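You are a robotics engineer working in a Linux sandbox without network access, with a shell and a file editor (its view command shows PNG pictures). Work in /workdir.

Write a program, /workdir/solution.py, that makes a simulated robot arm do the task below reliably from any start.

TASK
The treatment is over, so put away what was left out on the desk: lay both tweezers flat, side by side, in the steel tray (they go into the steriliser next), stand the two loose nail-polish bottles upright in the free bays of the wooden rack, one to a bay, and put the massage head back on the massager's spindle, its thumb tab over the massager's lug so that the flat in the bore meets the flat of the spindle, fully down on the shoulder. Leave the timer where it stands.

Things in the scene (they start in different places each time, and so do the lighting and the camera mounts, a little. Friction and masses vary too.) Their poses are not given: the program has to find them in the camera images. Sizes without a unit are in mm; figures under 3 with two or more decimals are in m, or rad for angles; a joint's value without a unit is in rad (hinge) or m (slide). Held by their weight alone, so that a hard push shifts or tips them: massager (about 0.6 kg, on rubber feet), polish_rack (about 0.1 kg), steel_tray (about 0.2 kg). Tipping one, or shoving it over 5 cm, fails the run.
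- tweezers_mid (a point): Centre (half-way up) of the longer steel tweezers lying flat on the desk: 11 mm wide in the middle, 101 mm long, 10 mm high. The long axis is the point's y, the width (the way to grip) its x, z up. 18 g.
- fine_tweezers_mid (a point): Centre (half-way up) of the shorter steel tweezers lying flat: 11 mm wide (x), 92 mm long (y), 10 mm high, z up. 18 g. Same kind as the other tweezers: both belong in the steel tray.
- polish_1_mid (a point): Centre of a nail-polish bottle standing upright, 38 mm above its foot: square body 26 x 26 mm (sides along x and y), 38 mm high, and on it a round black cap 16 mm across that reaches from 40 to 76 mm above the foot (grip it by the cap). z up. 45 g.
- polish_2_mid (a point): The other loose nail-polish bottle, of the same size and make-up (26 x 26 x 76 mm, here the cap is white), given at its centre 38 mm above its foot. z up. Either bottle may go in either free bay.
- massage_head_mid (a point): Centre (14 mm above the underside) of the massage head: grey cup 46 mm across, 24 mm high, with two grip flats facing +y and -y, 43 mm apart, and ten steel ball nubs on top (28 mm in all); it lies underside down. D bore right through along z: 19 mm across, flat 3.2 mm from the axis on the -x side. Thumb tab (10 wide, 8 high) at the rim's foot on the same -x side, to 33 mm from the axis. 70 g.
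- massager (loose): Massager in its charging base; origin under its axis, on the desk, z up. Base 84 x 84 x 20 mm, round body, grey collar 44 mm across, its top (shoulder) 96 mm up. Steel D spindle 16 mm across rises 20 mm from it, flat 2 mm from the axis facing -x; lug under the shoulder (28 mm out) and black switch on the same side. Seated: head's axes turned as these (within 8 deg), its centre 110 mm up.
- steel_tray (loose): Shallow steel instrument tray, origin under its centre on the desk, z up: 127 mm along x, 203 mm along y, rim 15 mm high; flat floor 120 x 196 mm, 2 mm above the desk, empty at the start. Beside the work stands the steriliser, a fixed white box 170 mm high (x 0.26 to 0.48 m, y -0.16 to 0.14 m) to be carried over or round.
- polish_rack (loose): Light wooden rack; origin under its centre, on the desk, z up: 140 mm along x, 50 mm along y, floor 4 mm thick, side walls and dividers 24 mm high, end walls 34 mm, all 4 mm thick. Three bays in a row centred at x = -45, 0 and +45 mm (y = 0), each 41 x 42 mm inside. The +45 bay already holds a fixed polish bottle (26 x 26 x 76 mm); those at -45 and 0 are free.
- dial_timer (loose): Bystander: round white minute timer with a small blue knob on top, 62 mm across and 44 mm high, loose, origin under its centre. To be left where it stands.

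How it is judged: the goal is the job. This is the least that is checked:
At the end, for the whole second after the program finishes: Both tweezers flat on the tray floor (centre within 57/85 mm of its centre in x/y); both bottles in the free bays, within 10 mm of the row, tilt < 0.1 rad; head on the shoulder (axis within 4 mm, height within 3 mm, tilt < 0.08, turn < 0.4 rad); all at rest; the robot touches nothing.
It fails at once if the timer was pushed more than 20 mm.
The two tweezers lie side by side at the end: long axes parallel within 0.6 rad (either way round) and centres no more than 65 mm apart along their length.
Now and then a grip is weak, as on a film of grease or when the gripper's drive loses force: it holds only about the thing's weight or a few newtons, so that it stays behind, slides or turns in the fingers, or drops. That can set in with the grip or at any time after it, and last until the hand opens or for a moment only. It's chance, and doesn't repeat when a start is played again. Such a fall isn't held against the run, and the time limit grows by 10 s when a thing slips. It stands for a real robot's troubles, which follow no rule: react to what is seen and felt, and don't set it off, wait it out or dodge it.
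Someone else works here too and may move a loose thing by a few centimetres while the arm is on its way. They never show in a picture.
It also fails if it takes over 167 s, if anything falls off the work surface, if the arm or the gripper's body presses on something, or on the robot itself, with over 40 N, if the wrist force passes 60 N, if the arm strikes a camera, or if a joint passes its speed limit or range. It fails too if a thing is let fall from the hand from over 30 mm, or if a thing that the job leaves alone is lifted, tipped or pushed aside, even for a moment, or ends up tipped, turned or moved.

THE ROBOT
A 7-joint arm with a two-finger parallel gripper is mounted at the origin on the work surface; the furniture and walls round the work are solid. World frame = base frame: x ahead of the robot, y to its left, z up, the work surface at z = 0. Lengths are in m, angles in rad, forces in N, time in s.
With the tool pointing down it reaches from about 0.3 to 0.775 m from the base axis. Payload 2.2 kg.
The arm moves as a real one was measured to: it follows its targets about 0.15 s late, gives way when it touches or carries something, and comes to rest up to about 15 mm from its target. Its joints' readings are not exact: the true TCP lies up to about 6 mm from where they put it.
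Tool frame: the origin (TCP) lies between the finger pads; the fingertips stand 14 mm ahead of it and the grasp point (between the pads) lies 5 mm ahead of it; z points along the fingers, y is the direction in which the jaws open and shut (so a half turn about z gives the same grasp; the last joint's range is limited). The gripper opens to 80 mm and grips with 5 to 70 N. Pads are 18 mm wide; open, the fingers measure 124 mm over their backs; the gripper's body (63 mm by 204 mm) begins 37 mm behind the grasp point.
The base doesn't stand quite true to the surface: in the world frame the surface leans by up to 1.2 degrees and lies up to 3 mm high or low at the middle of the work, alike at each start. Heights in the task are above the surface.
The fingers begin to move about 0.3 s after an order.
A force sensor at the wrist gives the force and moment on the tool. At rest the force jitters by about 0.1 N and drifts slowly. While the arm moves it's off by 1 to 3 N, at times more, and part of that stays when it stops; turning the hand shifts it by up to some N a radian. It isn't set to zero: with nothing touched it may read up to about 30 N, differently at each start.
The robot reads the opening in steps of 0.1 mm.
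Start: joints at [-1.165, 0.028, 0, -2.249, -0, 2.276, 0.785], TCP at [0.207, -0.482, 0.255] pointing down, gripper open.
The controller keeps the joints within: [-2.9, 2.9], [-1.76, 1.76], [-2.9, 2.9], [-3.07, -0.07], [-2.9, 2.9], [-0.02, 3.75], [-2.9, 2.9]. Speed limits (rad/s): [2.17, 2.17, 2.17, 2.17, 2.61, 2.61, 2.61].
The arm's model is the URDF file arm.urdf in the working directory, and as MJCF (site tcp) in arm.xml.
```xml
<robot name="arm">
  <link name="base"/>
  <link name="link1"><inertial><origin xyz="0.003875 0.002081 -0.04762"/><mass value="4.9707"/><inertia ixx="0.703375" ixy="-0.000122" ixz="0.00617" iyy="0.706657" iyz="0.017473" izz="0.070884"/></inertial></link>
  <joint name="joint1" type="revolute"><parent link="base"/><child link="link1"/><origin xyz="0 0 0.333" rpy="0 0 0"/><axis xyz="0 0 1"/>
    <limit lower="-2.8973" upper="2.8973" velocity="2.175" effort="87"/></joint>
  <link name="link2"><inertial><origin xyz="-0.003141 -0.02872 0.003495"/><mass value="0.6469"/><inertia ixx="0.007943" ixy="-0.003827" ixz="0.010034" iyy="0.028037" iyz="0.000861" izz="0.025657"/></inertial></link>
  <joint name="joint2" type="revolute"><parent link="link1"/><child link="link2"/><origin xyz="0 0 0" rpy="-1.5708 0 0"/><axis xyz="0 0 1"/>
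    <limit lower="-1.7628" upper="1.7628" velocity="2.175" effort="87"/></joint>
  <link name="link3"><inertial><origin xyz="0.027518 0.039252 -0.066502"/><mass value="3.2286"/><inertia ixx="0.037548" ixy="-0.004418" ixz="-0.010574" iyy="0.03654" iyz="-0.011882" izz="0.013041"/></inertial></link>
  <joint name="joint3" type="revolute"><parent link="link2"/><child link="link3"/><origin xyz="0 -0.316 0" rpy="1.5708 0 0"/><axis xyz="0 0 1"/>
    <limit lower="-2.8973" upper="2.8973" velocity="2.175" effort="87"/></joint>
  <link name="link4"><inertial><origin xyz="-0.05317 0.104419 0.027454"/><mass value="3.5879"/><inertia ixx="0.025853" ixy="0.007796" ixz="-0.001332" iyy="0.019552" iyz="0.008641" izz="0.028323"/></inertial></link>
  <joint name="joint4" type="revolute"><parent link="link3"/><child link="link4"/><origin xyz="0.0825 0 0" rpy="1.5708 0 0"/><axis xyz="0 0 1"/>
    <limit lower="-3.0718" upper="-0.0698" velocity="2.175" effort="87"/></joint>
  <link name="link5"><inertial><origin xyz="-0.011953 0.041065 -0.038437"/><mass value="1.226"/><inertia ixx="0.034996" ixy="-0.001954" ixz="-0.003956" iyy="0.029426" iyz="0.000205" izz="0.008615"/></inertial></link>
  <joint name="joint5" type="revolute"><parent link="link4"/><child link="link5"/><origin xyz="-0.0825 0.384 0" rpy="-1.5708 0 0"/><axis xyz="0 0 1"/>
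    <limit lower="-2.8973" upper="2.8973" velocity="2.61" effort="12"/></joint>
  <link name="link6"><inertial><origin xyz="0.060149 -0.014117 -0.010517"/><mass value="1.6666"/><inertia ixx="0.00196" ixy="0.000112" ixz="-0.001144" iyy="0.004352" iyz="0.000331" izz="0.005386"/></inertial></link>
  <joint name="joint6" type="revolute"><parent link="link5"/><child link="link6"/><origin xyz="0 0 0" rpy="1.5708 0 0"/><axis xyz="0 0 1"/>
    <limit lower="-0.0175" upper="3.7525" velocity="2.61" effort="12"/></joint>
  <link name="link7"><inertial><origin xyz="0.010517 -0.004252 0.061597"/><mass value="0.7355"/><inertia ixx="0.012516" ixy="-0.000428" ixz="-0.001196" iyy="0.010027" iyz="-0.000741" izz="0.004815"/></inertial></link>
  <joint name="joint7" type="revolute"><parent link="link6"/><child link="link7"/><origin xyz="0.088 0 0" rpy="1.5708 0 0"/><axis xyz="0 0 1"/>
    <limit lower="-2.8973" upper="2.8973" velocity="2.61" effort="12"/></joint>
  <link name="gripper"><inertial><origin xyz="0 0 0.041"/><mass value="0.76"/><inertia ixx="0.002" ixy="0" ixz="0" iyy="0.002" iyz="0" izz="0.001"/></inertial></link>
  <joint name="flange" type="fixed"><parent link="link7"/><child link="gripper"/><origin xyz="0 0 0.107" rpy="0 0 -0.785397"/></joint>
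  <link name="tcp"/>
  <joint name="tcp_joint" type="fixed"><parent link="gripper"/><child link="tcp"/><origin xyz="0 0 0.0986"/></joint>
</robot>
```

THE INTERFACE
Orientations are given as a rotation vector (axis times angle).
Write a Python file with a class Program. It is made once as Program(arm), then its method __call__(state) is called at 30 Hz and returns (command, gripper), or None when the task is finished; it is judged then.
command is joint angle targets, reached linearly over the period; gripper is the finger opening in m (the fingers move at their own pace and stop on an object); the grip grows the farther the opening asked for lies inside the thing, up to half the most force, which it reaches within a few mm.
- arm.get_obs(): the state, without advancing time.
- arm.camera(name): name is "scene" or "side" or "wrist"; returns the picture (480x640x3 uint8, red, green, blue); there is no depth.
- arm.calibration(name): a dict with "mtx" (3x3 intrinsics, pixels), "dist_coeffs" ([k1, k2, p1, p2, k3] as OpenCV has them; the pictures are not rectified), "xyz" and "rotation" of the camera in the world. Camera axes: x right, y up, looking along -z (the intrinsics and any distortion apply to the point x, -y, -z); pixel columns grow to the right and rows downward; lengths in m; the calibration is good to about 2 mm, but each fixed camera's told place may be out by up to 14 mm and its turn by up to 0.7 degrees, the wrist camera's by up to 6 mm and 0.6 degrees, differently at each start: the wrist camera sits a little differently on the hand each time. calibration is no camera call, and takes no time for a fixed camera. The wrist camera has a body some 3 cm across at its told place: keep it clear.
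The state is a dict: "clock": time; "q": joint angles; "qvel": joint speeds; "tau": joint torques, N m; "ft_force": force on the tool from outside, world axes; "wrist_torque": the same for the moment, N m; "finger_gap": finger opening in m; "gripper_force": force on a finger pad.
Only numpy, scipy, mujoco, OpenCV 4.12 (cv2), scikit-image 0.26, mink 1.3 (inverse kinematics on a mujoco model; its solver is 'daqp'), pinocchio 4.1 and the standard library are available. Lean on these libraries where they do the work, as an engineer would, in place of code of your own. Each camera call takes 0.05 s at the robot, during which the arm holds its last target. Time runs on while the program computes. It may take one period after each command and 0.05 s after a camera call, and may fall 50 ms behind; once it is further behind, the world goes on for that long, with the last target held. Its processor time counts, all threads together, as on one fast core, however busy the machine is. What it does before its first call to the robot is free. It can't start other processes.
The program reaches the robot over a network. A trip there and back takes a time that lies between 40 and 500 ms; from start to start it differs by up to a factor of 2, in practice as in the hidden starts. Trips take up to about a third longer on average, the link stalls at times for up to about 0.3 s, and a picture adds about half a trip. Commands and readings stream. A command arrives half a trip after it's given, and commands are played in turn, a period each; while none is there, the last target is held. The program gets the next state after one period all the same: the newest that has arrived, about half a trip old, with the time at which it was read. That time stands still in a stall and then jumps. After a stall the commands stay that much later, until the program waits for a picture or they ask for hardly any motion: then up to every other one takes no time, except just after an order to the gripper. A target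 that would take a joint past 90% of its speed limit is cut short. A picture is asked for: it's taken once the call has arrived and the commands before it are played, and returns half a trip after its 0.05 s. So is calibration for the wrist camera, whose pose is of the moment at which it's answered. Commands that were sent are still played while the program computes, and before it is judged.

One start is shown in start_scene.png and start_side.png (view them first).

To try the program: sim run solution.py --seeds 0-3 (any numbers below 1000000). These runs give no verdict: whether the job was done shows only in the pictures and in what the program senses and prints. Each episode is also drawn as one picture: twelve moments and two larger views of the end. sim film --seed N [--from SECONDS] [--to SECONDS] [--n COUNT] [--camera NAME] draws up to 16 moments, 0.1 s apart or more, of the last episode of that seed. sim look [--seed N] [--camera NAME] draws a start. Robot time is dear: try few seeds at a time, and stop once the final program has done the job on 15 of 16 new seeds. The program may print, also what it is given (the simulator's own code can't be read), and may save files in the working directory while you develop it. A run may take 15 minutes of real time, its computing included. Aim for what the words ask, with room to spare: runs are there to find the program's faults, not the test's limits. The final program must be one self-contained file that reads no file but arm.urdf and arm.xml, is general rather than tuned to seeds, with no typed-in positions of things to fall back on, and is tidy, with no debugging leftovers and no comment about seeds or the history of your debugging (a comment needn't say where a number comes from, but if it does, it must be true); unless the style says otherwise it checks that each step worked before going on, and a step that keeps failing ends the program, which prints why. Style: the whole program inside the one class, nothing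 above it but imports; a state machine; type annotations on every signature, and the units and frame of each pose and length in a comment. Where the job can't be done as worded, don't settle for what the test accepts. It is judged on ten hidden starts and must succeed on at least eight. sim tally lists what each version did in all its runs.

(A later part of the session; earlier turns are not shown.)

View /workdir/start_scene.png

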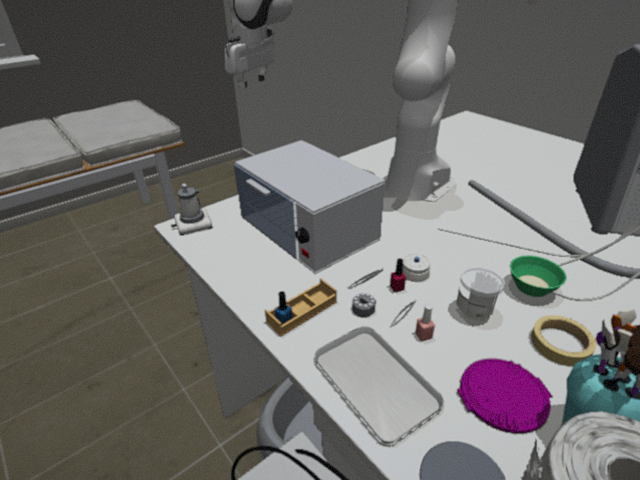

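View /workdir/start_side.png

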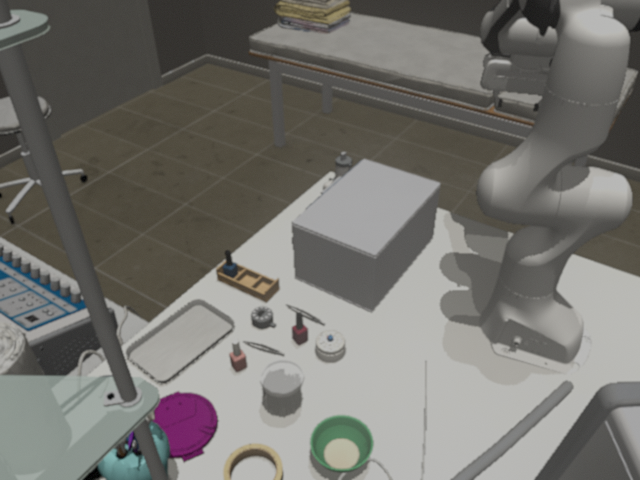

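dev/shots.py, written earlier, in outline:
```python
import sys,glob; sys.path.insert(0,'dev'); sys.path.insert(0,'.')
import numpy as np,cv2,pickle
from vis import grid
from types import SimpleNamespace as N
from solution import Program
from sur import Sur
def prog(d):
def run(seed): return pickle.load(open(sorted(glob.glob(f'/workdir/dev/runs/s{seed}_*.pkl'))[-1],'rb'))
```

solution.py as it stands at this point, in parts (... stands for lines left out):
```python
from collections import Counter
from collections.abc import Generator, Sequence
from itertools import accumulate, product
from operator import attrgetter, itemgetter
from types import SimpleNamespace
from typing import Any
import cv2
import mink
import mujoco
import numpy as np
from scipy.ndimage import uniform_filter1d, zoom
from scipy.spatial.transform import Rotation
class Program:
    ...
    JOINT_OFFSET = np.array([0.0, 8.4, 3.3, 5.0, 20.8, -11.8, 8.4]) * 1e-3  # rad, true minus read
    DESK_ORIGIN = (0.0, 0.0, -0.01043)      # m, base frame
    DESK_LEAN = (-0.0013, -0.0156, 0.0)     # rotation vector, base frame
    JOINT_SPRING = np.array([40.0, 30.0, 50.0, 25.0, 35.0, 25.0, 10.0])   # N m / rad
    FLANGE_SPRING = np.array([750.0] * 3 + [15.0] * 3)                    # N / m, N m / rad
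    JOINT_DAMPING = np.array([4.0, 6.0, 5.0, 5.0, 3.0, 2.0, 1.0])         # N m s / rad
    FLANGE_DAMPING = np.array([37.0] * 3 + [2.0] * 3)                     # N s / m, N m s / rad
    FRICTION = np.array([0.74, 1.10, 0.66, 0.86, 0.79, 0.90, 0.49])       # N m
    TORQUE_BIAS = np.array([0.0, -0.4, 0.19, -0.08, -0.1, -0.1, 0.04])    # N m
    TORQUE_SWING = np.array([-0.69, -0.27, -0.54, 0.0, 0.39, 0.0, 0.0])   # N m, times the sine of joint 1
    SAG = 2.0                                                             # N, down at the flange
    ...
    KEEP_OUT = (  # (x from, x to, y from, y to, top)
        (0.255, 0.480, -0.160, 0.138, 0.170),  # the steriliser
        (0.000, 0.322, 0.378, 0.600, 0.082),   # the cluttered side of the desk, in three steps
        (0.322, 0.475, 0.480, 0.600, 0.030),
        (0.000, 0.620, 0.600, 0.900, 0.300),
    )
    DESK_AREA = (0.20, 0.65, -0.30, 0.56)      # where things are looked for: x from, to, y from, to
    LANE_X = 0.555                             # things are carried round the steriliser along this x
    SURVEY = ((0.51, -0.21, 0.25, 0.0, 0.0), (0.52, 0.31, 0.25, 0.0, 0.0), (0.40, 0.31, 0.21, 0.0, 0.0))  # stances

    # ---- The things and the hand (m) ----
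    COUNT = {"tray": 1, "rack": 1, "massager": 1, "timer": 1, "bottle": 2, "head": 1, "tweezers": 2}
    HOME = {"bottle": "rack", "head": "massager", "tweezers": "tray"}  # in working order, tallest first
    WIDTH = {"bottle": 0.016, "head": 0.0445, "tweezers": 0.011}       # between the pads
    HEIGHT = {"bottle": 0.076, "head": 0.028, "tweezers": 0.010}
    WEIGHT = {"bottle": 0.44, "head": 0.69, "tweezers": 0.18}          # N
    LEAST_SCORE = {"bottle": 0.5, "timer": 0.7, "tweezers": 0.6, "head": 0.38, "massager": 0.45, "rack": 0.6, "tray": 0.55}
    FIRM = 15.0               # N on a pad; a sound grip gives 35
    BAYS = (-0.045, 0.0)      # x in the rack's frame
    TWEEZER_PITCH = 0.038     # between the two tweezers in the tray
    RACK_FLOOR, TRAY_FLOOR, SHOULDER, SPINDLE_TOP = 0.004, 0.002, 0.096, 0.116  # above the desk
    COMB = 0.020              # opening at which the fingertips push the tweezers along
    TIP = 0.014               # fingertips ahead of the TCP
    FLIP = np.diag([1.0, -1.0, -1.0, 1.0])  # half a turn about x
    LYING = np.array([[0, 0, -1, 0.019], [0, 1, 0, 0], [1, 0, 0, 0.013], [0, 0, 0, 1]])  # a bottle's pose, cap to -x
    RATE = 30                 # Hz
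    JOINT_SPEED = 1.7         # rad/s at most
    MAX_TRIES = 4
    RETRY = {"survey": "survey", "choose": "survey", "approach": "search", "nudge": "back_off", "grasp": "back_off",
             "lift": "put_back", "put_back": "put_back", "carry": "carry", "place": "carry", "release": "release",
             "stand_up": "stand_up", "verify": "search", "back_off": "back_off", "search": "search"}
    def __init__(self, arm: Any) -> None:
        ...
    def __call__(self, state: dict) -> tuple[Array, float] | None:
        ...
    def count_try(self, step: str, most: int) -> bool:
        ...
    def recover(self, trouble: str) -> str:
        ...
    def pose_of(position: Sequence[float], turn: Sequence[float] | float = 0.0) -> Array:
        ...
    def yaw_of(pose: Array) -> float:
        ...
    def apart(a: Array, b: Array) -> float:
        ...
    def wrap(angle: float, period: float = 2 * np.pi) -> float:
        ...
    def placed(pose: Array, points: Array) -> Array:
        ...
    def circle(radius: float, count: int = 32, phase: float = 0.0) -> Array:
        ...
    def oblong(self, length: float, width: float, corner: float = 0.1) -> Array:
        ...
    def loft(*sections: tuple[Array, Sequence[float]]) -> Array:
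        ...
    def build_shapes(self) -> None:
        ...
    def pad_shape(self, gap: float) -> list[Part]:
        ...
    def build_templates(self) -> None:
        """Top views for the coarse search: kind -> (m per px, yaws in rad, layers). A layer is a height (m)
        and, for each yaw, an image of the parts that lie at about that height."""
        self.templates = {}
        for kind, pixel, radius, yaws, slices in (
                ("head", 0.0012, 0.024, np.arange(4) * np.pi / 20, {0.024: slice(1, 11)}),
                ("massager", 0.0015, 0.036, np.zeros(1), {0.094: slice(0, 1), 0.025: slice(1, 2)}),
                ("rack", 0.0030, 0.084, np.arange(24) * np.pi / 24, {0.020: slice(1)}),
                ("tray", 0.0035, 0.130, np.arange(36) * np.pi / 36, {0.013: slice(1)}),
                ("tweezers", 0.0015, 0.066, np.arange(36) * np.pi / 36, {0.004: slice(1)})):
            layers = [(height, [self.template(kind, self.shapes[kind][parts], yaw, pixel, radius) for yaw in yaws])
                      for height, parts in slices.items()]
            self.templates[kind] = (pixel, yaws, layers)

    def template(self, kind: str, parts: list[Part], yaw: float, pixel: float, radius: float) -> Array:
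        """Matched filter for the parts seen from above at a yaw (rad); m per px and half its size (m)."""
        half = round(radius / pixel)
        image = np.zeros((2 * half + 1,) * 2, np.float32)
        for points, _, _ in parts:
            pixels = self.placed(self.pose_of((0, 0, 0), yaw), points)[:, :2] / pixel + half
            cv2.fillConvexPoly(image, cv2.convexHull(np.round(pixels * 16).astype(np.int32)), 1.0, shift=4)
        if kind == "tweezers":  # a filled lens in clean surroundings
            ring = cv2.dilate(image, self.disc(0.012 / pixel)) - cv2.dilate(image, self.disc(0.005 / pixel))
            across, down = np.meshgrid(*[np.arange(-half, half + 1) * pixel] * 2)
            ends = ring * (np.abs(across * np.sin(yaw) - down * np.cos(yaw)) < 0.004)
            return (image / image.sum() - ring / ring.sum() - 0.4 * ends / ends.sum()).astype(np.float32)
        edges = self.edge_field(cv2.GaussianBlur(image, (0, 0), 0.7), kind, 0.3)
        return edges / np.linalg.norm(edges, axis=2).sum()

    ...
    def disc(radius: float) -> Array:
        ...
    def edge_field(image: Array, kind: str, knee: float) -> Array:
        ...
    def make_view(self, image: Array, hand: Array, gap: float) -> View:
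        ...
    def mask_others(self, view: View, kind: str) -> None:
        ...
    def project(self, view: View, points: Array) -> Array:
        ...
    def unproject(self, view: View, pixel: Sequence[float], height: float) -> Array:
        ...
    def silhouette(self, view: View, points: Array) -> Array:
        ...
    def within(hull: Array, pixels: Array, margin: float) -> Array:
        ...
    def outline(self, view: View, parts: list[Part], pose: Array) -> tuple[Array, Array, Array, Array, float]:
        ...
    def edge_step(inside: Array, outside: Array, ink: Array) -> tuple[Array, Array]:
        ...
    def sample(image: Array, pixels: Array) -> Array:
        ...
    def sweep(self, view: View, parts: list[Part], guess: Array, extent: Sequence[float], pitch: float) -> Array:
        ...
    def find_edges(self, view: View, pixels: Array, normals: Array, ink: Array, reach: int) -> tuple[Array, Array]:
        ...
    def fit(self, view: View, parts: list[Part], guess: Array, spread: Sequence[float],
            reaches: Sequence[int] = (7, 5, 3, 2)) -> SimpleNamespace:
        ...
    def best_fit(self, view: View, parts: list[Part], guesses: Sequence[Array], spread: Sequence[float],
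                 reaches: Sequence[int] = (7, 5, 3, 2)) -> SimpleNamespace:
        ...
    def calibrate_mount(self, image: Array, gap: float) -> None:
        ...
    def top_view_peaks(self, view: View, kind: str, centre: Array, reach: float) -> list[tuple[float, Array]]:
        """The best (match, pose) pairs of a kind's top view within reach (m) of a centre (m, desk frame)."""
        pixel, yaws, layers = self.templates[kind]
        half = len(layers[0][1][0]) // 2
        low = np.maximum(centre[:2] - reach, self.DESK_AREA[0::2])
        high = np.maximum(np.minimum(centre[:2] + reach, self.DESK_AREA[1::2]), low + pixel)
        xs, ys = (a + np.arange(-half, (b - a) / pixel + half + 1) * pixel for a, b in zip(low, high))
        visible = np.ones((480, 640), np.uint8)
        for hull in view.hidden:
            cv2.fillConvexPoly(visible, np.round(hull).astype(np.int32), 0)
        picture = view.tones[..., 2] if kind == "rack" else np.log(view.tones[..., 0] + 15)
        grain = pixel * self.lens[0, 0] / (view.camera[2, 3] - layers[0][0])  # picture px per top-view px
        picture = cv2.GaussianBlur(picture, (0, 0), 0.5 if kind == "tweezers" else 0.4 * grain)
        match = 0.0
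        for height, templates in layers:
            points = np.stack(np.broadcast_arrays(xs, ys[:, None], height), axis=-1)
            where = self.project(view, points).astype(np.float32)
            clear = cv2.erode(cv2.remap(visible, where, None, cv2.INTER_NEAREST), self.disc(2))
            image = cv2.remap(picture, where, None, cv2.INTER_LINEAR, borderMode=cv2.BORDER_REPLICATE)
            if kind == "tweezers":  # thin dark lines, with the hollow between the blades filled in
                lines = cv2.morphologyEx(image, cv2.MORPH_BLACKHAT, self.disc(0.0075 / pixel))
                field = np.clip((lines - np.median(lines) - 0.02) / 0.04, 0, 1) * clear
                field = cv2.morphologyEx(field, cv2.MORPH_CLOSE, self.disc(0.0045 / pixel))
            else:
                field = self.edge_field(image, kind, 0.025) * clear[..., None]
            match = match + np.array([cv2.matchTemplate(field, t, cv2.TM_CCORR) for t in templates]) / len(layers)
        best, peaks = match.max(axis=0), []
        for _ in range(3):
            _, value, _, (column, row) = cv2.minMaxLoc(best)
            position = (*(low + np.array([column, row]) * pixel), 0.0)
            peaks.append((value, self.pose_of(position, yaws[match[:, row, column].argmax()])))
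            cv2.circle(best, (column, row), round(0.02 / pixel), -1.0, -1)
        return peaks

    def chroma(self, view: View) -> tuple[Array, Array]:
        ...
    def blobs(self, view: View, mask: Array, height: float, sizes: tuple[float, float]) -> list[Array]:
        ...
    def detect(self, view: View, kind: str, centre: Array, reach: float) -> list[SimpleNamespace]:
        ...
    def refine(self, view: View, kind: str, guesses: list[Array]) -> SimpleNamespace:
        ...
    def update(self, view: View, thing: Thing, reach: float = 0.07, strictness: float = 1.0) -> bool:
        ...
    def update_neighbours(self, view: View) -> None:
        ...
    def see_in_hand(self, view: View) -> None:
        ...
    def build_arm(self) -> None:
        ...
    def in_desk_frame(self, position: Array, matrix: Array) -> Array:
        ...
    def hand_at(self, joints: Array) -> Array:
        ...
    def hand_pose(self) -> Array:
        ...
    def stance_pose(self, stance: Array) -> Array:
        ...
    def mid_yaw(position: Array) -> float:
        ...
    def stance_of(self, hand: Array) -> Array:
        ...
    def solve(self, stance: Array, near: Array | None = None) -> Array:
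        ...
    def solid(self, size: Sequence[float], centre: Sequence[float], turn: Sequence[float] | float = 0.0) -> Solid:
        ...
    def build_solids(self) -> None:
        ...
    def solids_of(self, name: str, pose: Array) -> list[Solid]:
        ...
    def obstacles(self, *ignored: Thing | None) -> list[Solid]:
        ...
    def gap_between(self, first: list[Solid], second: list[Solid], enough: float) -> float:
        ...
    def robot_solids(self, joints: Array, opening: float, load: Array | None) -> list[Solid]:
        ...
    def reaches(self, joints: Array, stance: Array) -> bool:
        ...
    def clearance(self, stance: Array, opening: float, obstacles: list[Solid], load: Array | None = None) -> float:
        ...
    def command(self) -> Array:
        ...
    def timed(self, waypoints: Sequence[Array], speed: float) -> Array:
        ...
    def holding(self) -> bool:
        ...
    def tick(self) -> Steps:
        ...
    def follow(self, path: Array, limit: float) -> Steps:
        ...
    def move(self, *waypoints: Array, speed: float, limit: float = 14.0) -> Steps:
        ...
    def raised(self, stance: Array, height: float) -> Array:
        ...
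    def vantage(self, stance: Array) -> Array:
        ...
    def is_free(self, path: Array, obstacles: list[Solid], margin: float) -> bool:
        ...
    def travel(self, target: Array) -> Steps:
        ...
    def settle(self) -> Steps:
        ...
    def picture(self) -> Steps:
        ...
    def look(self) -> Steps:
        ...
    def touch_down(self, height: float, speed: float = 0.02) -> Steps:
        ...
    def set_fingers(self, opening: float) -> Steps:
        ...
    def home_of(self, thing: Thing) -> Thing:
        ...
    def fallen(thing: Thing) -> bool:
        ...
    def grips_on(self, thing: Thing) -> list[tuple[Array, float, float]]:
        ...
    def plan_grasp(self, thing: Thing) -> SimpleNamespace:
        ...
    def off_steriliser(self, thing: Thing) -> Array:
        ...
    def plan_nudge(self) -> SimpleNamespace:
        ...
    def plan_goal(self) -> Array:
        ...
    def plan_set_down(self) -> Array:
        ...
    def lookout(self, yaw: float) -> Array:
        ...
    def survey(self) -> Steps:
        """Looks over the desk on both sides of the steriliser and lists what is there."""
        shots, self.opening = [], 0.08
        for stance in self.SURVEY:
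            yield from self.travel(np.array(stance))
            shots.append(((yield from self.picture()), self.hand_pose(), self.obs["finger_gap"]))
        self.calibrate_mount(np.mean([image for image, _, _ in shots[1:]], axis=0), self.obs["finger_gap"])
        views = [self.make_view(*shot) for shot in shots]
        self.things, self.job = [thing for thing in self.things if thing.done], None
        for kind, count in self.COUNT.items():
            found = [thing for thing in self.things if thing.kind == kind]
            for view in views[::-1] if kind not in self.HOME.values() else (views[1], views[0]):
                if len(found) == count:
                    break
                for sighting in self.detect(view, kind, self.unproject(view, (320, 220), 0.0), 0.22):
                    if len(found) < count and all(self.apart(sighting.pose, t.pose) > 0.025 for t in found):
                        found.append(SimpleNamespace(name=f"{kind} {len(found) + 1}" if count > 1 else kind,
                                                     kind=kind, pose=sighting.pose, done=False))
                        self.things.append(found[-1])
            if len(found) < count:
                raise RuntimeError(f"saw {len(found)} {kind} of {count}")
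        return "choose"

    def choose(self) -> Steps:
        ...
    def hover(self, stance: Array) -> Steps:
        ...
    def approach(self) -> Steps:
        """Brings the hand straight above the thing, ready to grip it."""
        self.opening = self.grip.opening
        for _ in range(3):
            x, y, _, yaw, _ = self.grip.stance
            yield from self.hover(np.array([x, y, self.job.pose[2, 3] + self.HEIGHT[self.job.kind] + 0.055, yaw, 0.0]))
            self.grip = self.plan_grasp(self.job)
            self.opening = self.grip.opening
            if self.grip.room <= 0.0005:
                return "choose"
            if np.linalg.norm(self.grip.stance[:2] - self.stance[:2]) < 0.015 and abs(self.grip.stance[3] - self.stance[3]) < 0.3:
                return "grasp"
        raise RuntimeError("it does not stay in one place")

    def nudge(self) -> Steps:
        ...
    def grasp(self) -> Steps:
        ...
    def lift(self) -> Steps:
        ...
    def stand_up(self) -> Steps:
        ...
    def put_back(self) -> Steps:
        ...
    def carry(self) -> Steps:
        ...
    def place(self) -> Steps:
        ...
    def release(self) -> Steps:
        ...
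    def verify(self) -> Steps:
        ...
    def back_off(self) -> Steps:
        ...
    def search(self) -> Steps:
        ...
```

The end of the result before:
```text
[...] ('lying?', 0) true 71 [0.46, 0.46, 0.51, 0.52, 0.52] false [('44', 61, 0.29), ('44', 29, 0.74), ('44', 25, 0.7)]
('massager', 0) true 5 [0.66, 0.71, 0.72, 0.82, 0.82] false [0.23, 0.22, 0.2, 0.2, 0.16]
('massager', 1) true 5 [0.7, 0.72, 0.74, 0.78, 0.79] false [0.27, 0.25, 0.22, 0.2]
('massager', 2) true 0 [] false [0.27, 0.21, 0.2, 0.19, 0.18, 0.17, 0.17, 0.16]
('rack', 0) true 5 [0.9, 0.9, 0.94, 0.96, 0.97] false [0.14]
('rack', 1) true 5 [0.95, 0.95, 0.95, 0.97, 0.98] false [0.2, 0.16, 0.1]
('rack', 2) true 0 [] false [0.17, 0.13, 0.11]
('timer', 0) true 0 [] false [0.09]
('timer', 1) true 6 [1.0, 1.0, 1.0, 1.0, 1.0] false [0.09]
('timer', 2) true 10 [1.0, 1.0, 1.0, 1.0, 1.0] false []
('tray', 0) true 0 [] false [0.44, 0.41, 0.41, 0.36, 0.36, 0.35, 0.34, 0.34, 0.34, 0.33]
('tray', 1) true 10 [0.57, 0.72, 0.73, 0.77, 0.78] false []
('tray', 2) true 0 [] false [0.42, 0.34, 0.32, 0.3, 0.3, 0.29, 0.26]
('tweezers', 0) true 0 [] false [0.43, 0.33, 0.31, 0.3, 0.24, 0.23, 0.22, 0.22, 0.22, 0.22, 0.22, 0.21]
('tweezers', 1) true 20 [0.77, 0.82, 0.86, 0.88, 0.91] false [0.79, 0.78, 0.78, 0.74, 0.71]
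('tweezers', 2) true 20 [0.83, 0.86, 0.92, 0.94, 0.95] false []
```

```bash
cd /workdir && cat > dev/t10.py <<'E'
import sys; sys.path.insert(0,'dev')
from shots import *
out=[]
for seed in sys.argv[1:]:
    d=run(seed); P=prog(d); truth=d['shots'][3]['things']; H=next(t for t in truth if t['kind']=='head')['pose']
    for n,s in enumerate(d['shots'][:3]):
        if n==0: continue
        v=restore(P,s); P.things=[N(**t) for t in truth if t['kind'] not in('head','tweezers')]; P.mask_others(v,'head')
        pk=P.top_view_peaks(v,'head',P.unproject(v,(320,220),0),.22); r=P.refine(v,'head',[p for x,p in pk if x>max(.15,.7*pk[0][0])])
        print(seed,n,[(round(x,2),round(P.apart(p,H)*1000)) for x,p in pk],round(r.score,2),round(P.apart(r.pose,H)*1000),round(P.wrap(P.yaw_of(r.pose)-P.yaw_of(H)),2))
        c=P.project(v,H[:3,3]+(0,0,.02)).astype(int); out.append(cv2.resize(cv2.copyMakeBorder(s['im'][...,::-1],60,60,60,60,0)[c[1]:c[1]+120,c[0]:c[0]+120],(360,360),interpolation=cv2.INTER_CUBIC))
cv2.imwrite('dev/m.png',grid(out,5))
E
OMP_NUM_THREADS=1 python dev/t10.py 0 5 6 7 8 40 41 42 43 44
```

View /workdir/dev/m.png

```text
0 1 [(0.5, 2), (0.27, 68), (0.25, 263)] 0.69 0 -0.01
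0 2 [(0.57, 1), (0.28, 31), (0.27, 34)] 0.66 0 0.0
5 1 [(0.38, 3), (0.27, 168), (0.27, 151)] 0.53 0 0.0
5 2 [(0.34, 165), (0.3, 112), (0.26, 149)] 0.28 165 0.12
6 1 [(0.51, 1), (0.34, 178), (0.26, 147)] 0.68 0 0.03
6 2 [(0.4, 1), (0.31, 158), (0.24, 131)] 0.61 0 0.0
7 1 [(0.53, 0), (0.42, 81), (0.29, 119)] 0.88 1 -0.01
7 2 [(0.42, 1), (0.31, 74), (0.27, 160)] 0.69 0 0.0
8 1 [(0.53, 3), (0.29, 219), (0.28, 53)] 0.64 1 -0.04
8 2 [(0.46, 1), (0.29, 65), (0.26, 30)] 0.65 0 0.0
40 1 [(0.36, 3), (0.33, 249), (0.3, 136)] 0.55 1 0.08
40 2 [(0.29, 2), (0.27, 191), (0.26, 130)] 0.57 0 0.0
41 1 [(0.49, 3), (0.29, 244), (0.27, 220)] 0.6 1 0.0
41 2 [(0.4, 1), (0.23, 170), (0.22, 148)] 0.69 0 0.0
42 1 [(0.51, 2), (0.31, 163), (0.28, 73)] 0.61 1 0.09
42 2 [(0.41, 1), (0.31, 70), (0.25, 154)] 0.58 0 0.0
43 1 [(0.4, 170), (0.33, 97), (0.31, 131)] 0.3 170 -2.06
43 2 [(0.27, 1), (0.27, 153), (0.26, 141)] 0.61 0 0.0
44 1 [(0.54, 1), (0.33, 119), (0.29, 158)] 0.67 1 0.05
44 2 [(0.57, 1), (0.28, 162), (0.26, 140)] 0.67 0 0.0
```

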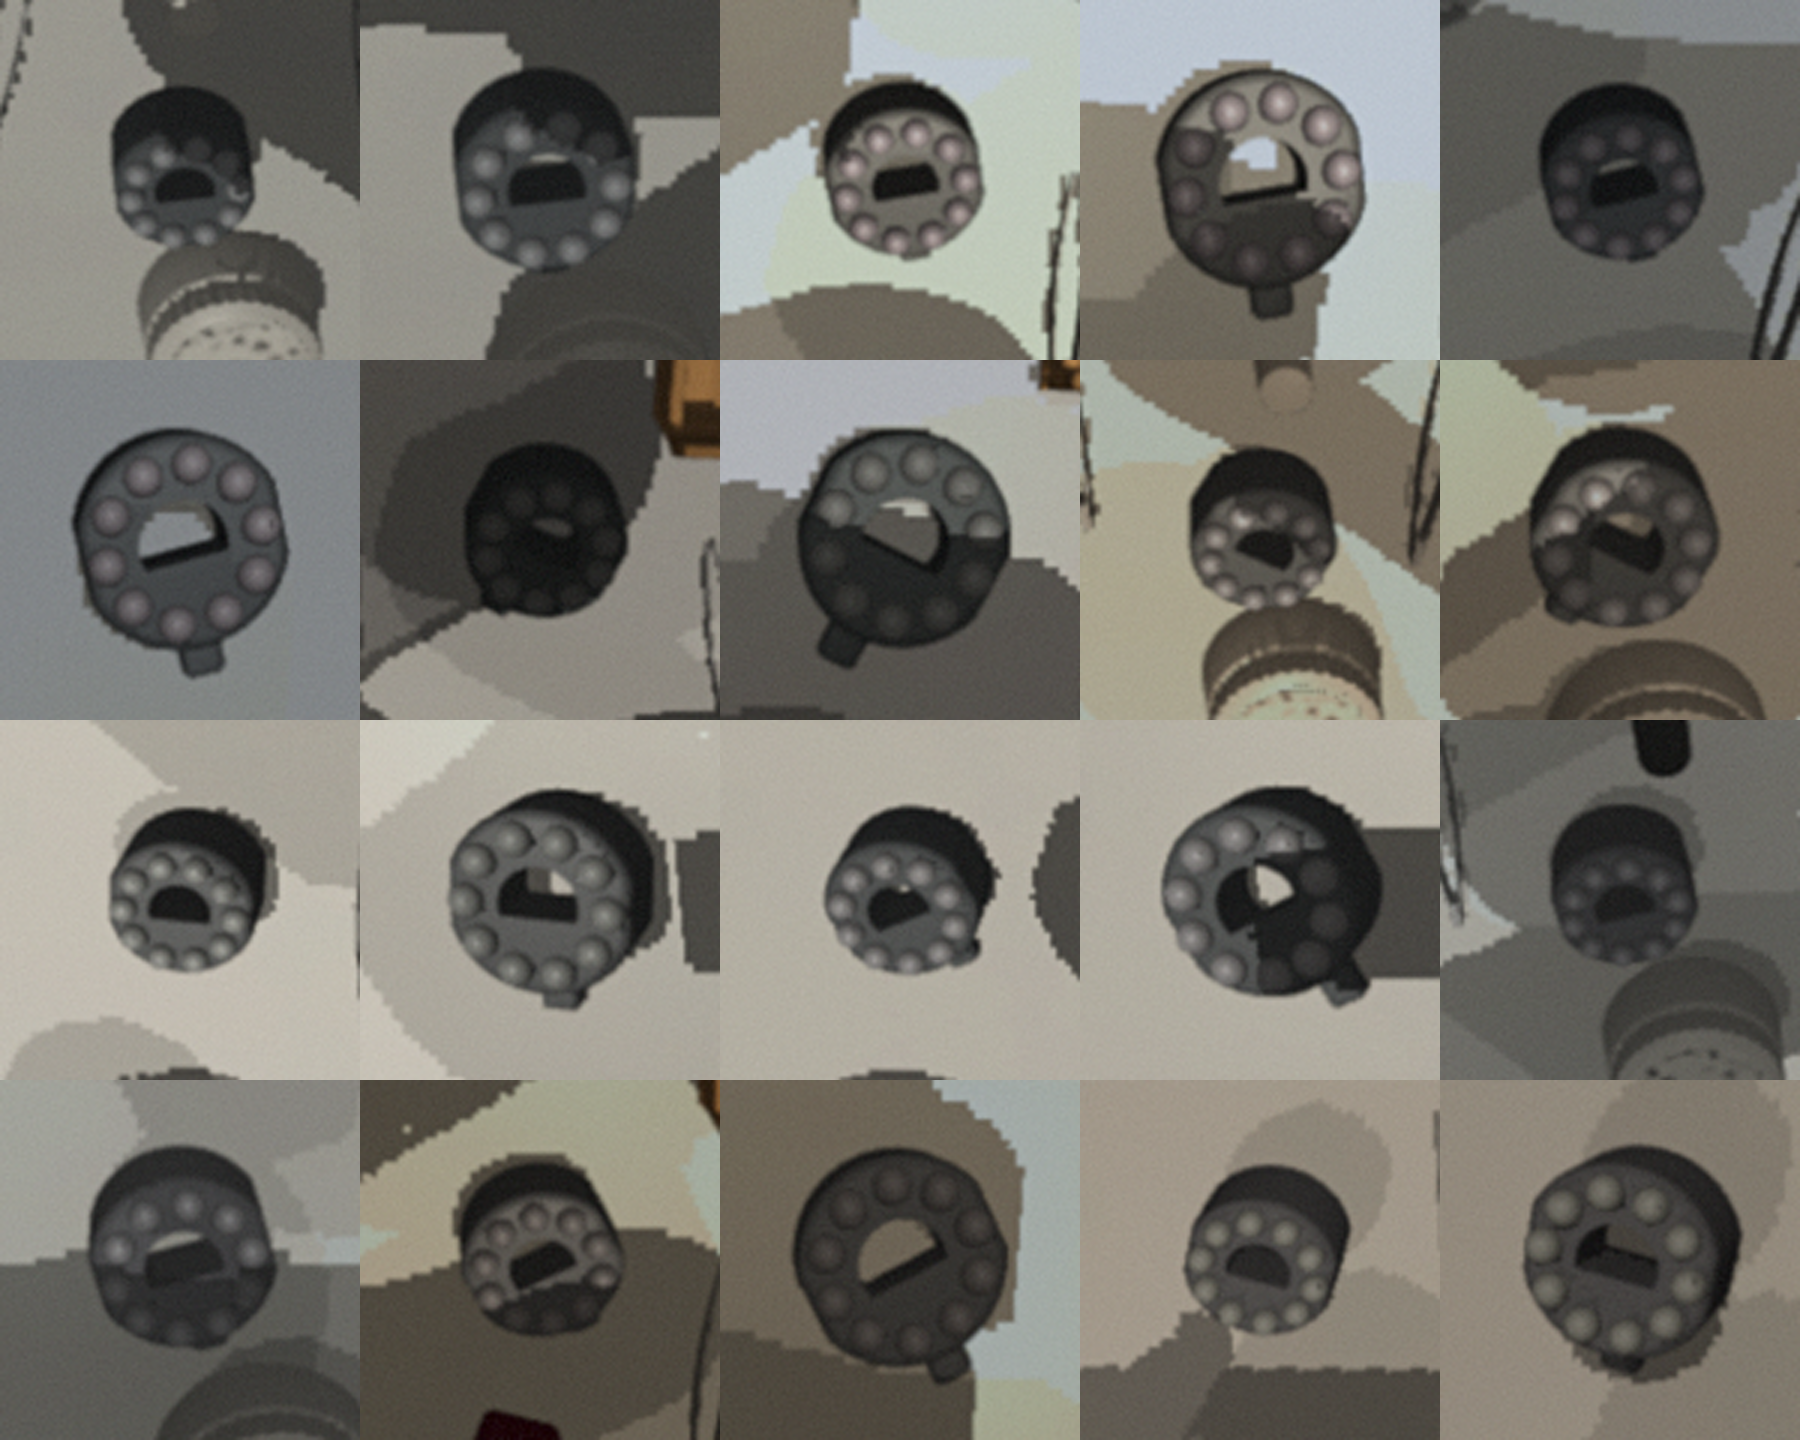

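```bash
cd /workdir && python - <<'E'
s=open('solution.py').read()
def rep(a,b,n=1):
    global s
    assert s.count(a)==n,(a,s.count(a)); s=s.replace(a,b)
rep('''("head", 0.0012, 0.024, np.arange(4) * np.pi / 20, {0.024: slice(1, 11)}),''','''("head", 0.0012, 0.028, np.arange(4) * np.pi / 20, {0.024: slice(1, 11), 0.019: slice(0, 1)}),''')
rep('''        for points, _, _ in parts:
            pixels = self.placed(self.pose_of((0, 0, 0), yaw), points)[:, :2] / pixel + half
            cv2.fillConvexPoly(image, cv2.convexHull(np.round(pixels * 16).astype(np.int32)), 1.0, shift=4)
''','''        for points, ink, _ in parts:
            pixels = self.placed(self.pose_of((0, 0, 0), yaw), points)[:, :2] / pixel + half
            hull = cv2.convexHull(np.round(pixels * 16).astype(np.int32))
            cv2.fillConvexPoly(image, hull, -1.0 if ink == "dark" else 1.0, shift=4)
''')
rep('''        for _ in range(3):
            _, value, _, (column, row)''','''        for _ in range(6 if kind == "head" else 3):
            _, value, _, (column, row)''')
rep('"tray": 0.55}','"tray": 0.47}')
rep('''        shots, self.opening = [], 0.08
        for stance in self.SURVEY:
            yield from self.travel(np.array(stance))
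''','''        shots, self.opening = [], 0.08
        shift = np.array([0.012, 0.015, 0.0, 0.2, 0.0]) * (0, 1, -1, 2)[self.tries["survey"]]  # new angles on a new try
        for stance in self.SURVEY:
            yield from self.travel(stance + shift)
''')
open('solution.py','w').write(s)
E
OMP_NUM_THREADS=1 python dev/t10.py 0 5 6 7 8 40 41 42 43 44
```

```text
0 1 [(0.38, 1), (0.33, 262), (0.25, 92), (0.25, 127), (0.24, 182), (0.21, 50)] 0.69 0 -0.01
0 2 [(0.39, 6), (0.26, 82), (0.24, 131), (0.21, 77), (0.2, 149), (0.19, 236)] 0.26 4 -0.25
5 1 [(0.46, 4), (0.31, 237), (0.26, 208), (0.25, 247), (0.24, 103), (0.23, 134)] 0.38 3 -0.24
5 2 [(0.46, 1), (0.27, 210), (0.23, 142), (0.21, 149), (0.2, 190), (0.2, 215)] 0.6 0 0.21
6 1 [(0.44, 1), (0.24, 120), (0.24, 147), (0.23, 205), (0.23, 243), (0.23, 128)] 0.68 0 0.03
6 2 [(0.56, 1), (0.25, 208), (0.24, 205), (0.23, 134), (0.23, 225), (0.21, 146)] 0.61 0 0.0
7 1 [(0.54, 0), (0.39, 161), (0.26, 186), (0.25, 92), (0.24, 96), (0.23, 32)] 0.88 1 -0.01
7 2 [(0.57, 1), (0.26, 195), (0.25, 131), (0.23, 202), (0.22, 98), (0.21, 167)] 0.69 0 0.0
8 1 [(0.33, 11), (0.27, 87), (0.24, 186), (0.23, 205), (0.23, 49), (0.23, 128)] 0.26 186 0.48
8 2 [(0.43, 4), (0.25, 152), (0.23, 130), (0.21, 162), (0.21, 127), (0.21, 81)] 0.31 3 0.26
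40 1 [(0.37, 4), (0.27, 244), (0.24, 134), (0.23, 122), (0.23, 137), (0.23, 88)] 0.54 1 0.1
40 2 [(0.42, 4), (0.25, 101), (0.22, 129), (0.21, 55), (0.21, 125), (0.21, 91)] 0.37 3 -0.25
41 1 [(0.36, 3), (0.27, 266), (0.27, 148), (0.24, 136), (0.24, 84), (0.24, 133)] 0.6 1 0.0
41 2 [(0.47, 4), (0.23, 123), (0.22, 97), (0.2, 103), (0.18, 122), (0.18, 173)] 0.29 3 -0.84
42 1 [(0.39, 0), (0.37, 243), (0.26, 121), (0.26, 254), (0.25, 164), (0.23, 177)] 0.61 1 0.09
42 2 [(0.42, 4), (0.26, 143), (0.26, 127), (0.23, 86), (0.21, 54), (0.21, 157)] 0.28 4 2.87
43 1 [(0.33, 173), (0.33, 8), (0.28, 227), (0.24, 74), (0.23, 239), (0.23, 183)] 0.32 9 0.05
43 2 [(0.49, 1), (0.25, 200), (0.22, 129), (0.21, 169), (0.21, 81), (0.21, 218)] 0.61 0 0.0
44 1 [(0.38, 2), (0.37, 259), (0.25, 33), (0.25, 117), (0.23, 144), (0.22, 111)] 0.66 1 0.06
44 2 [(0.4, 5), (0.26, 118), (0.23, 132), (0.2, 128), (0.19, 19), (0.18, 111)] 0.31 4 -0.96
```

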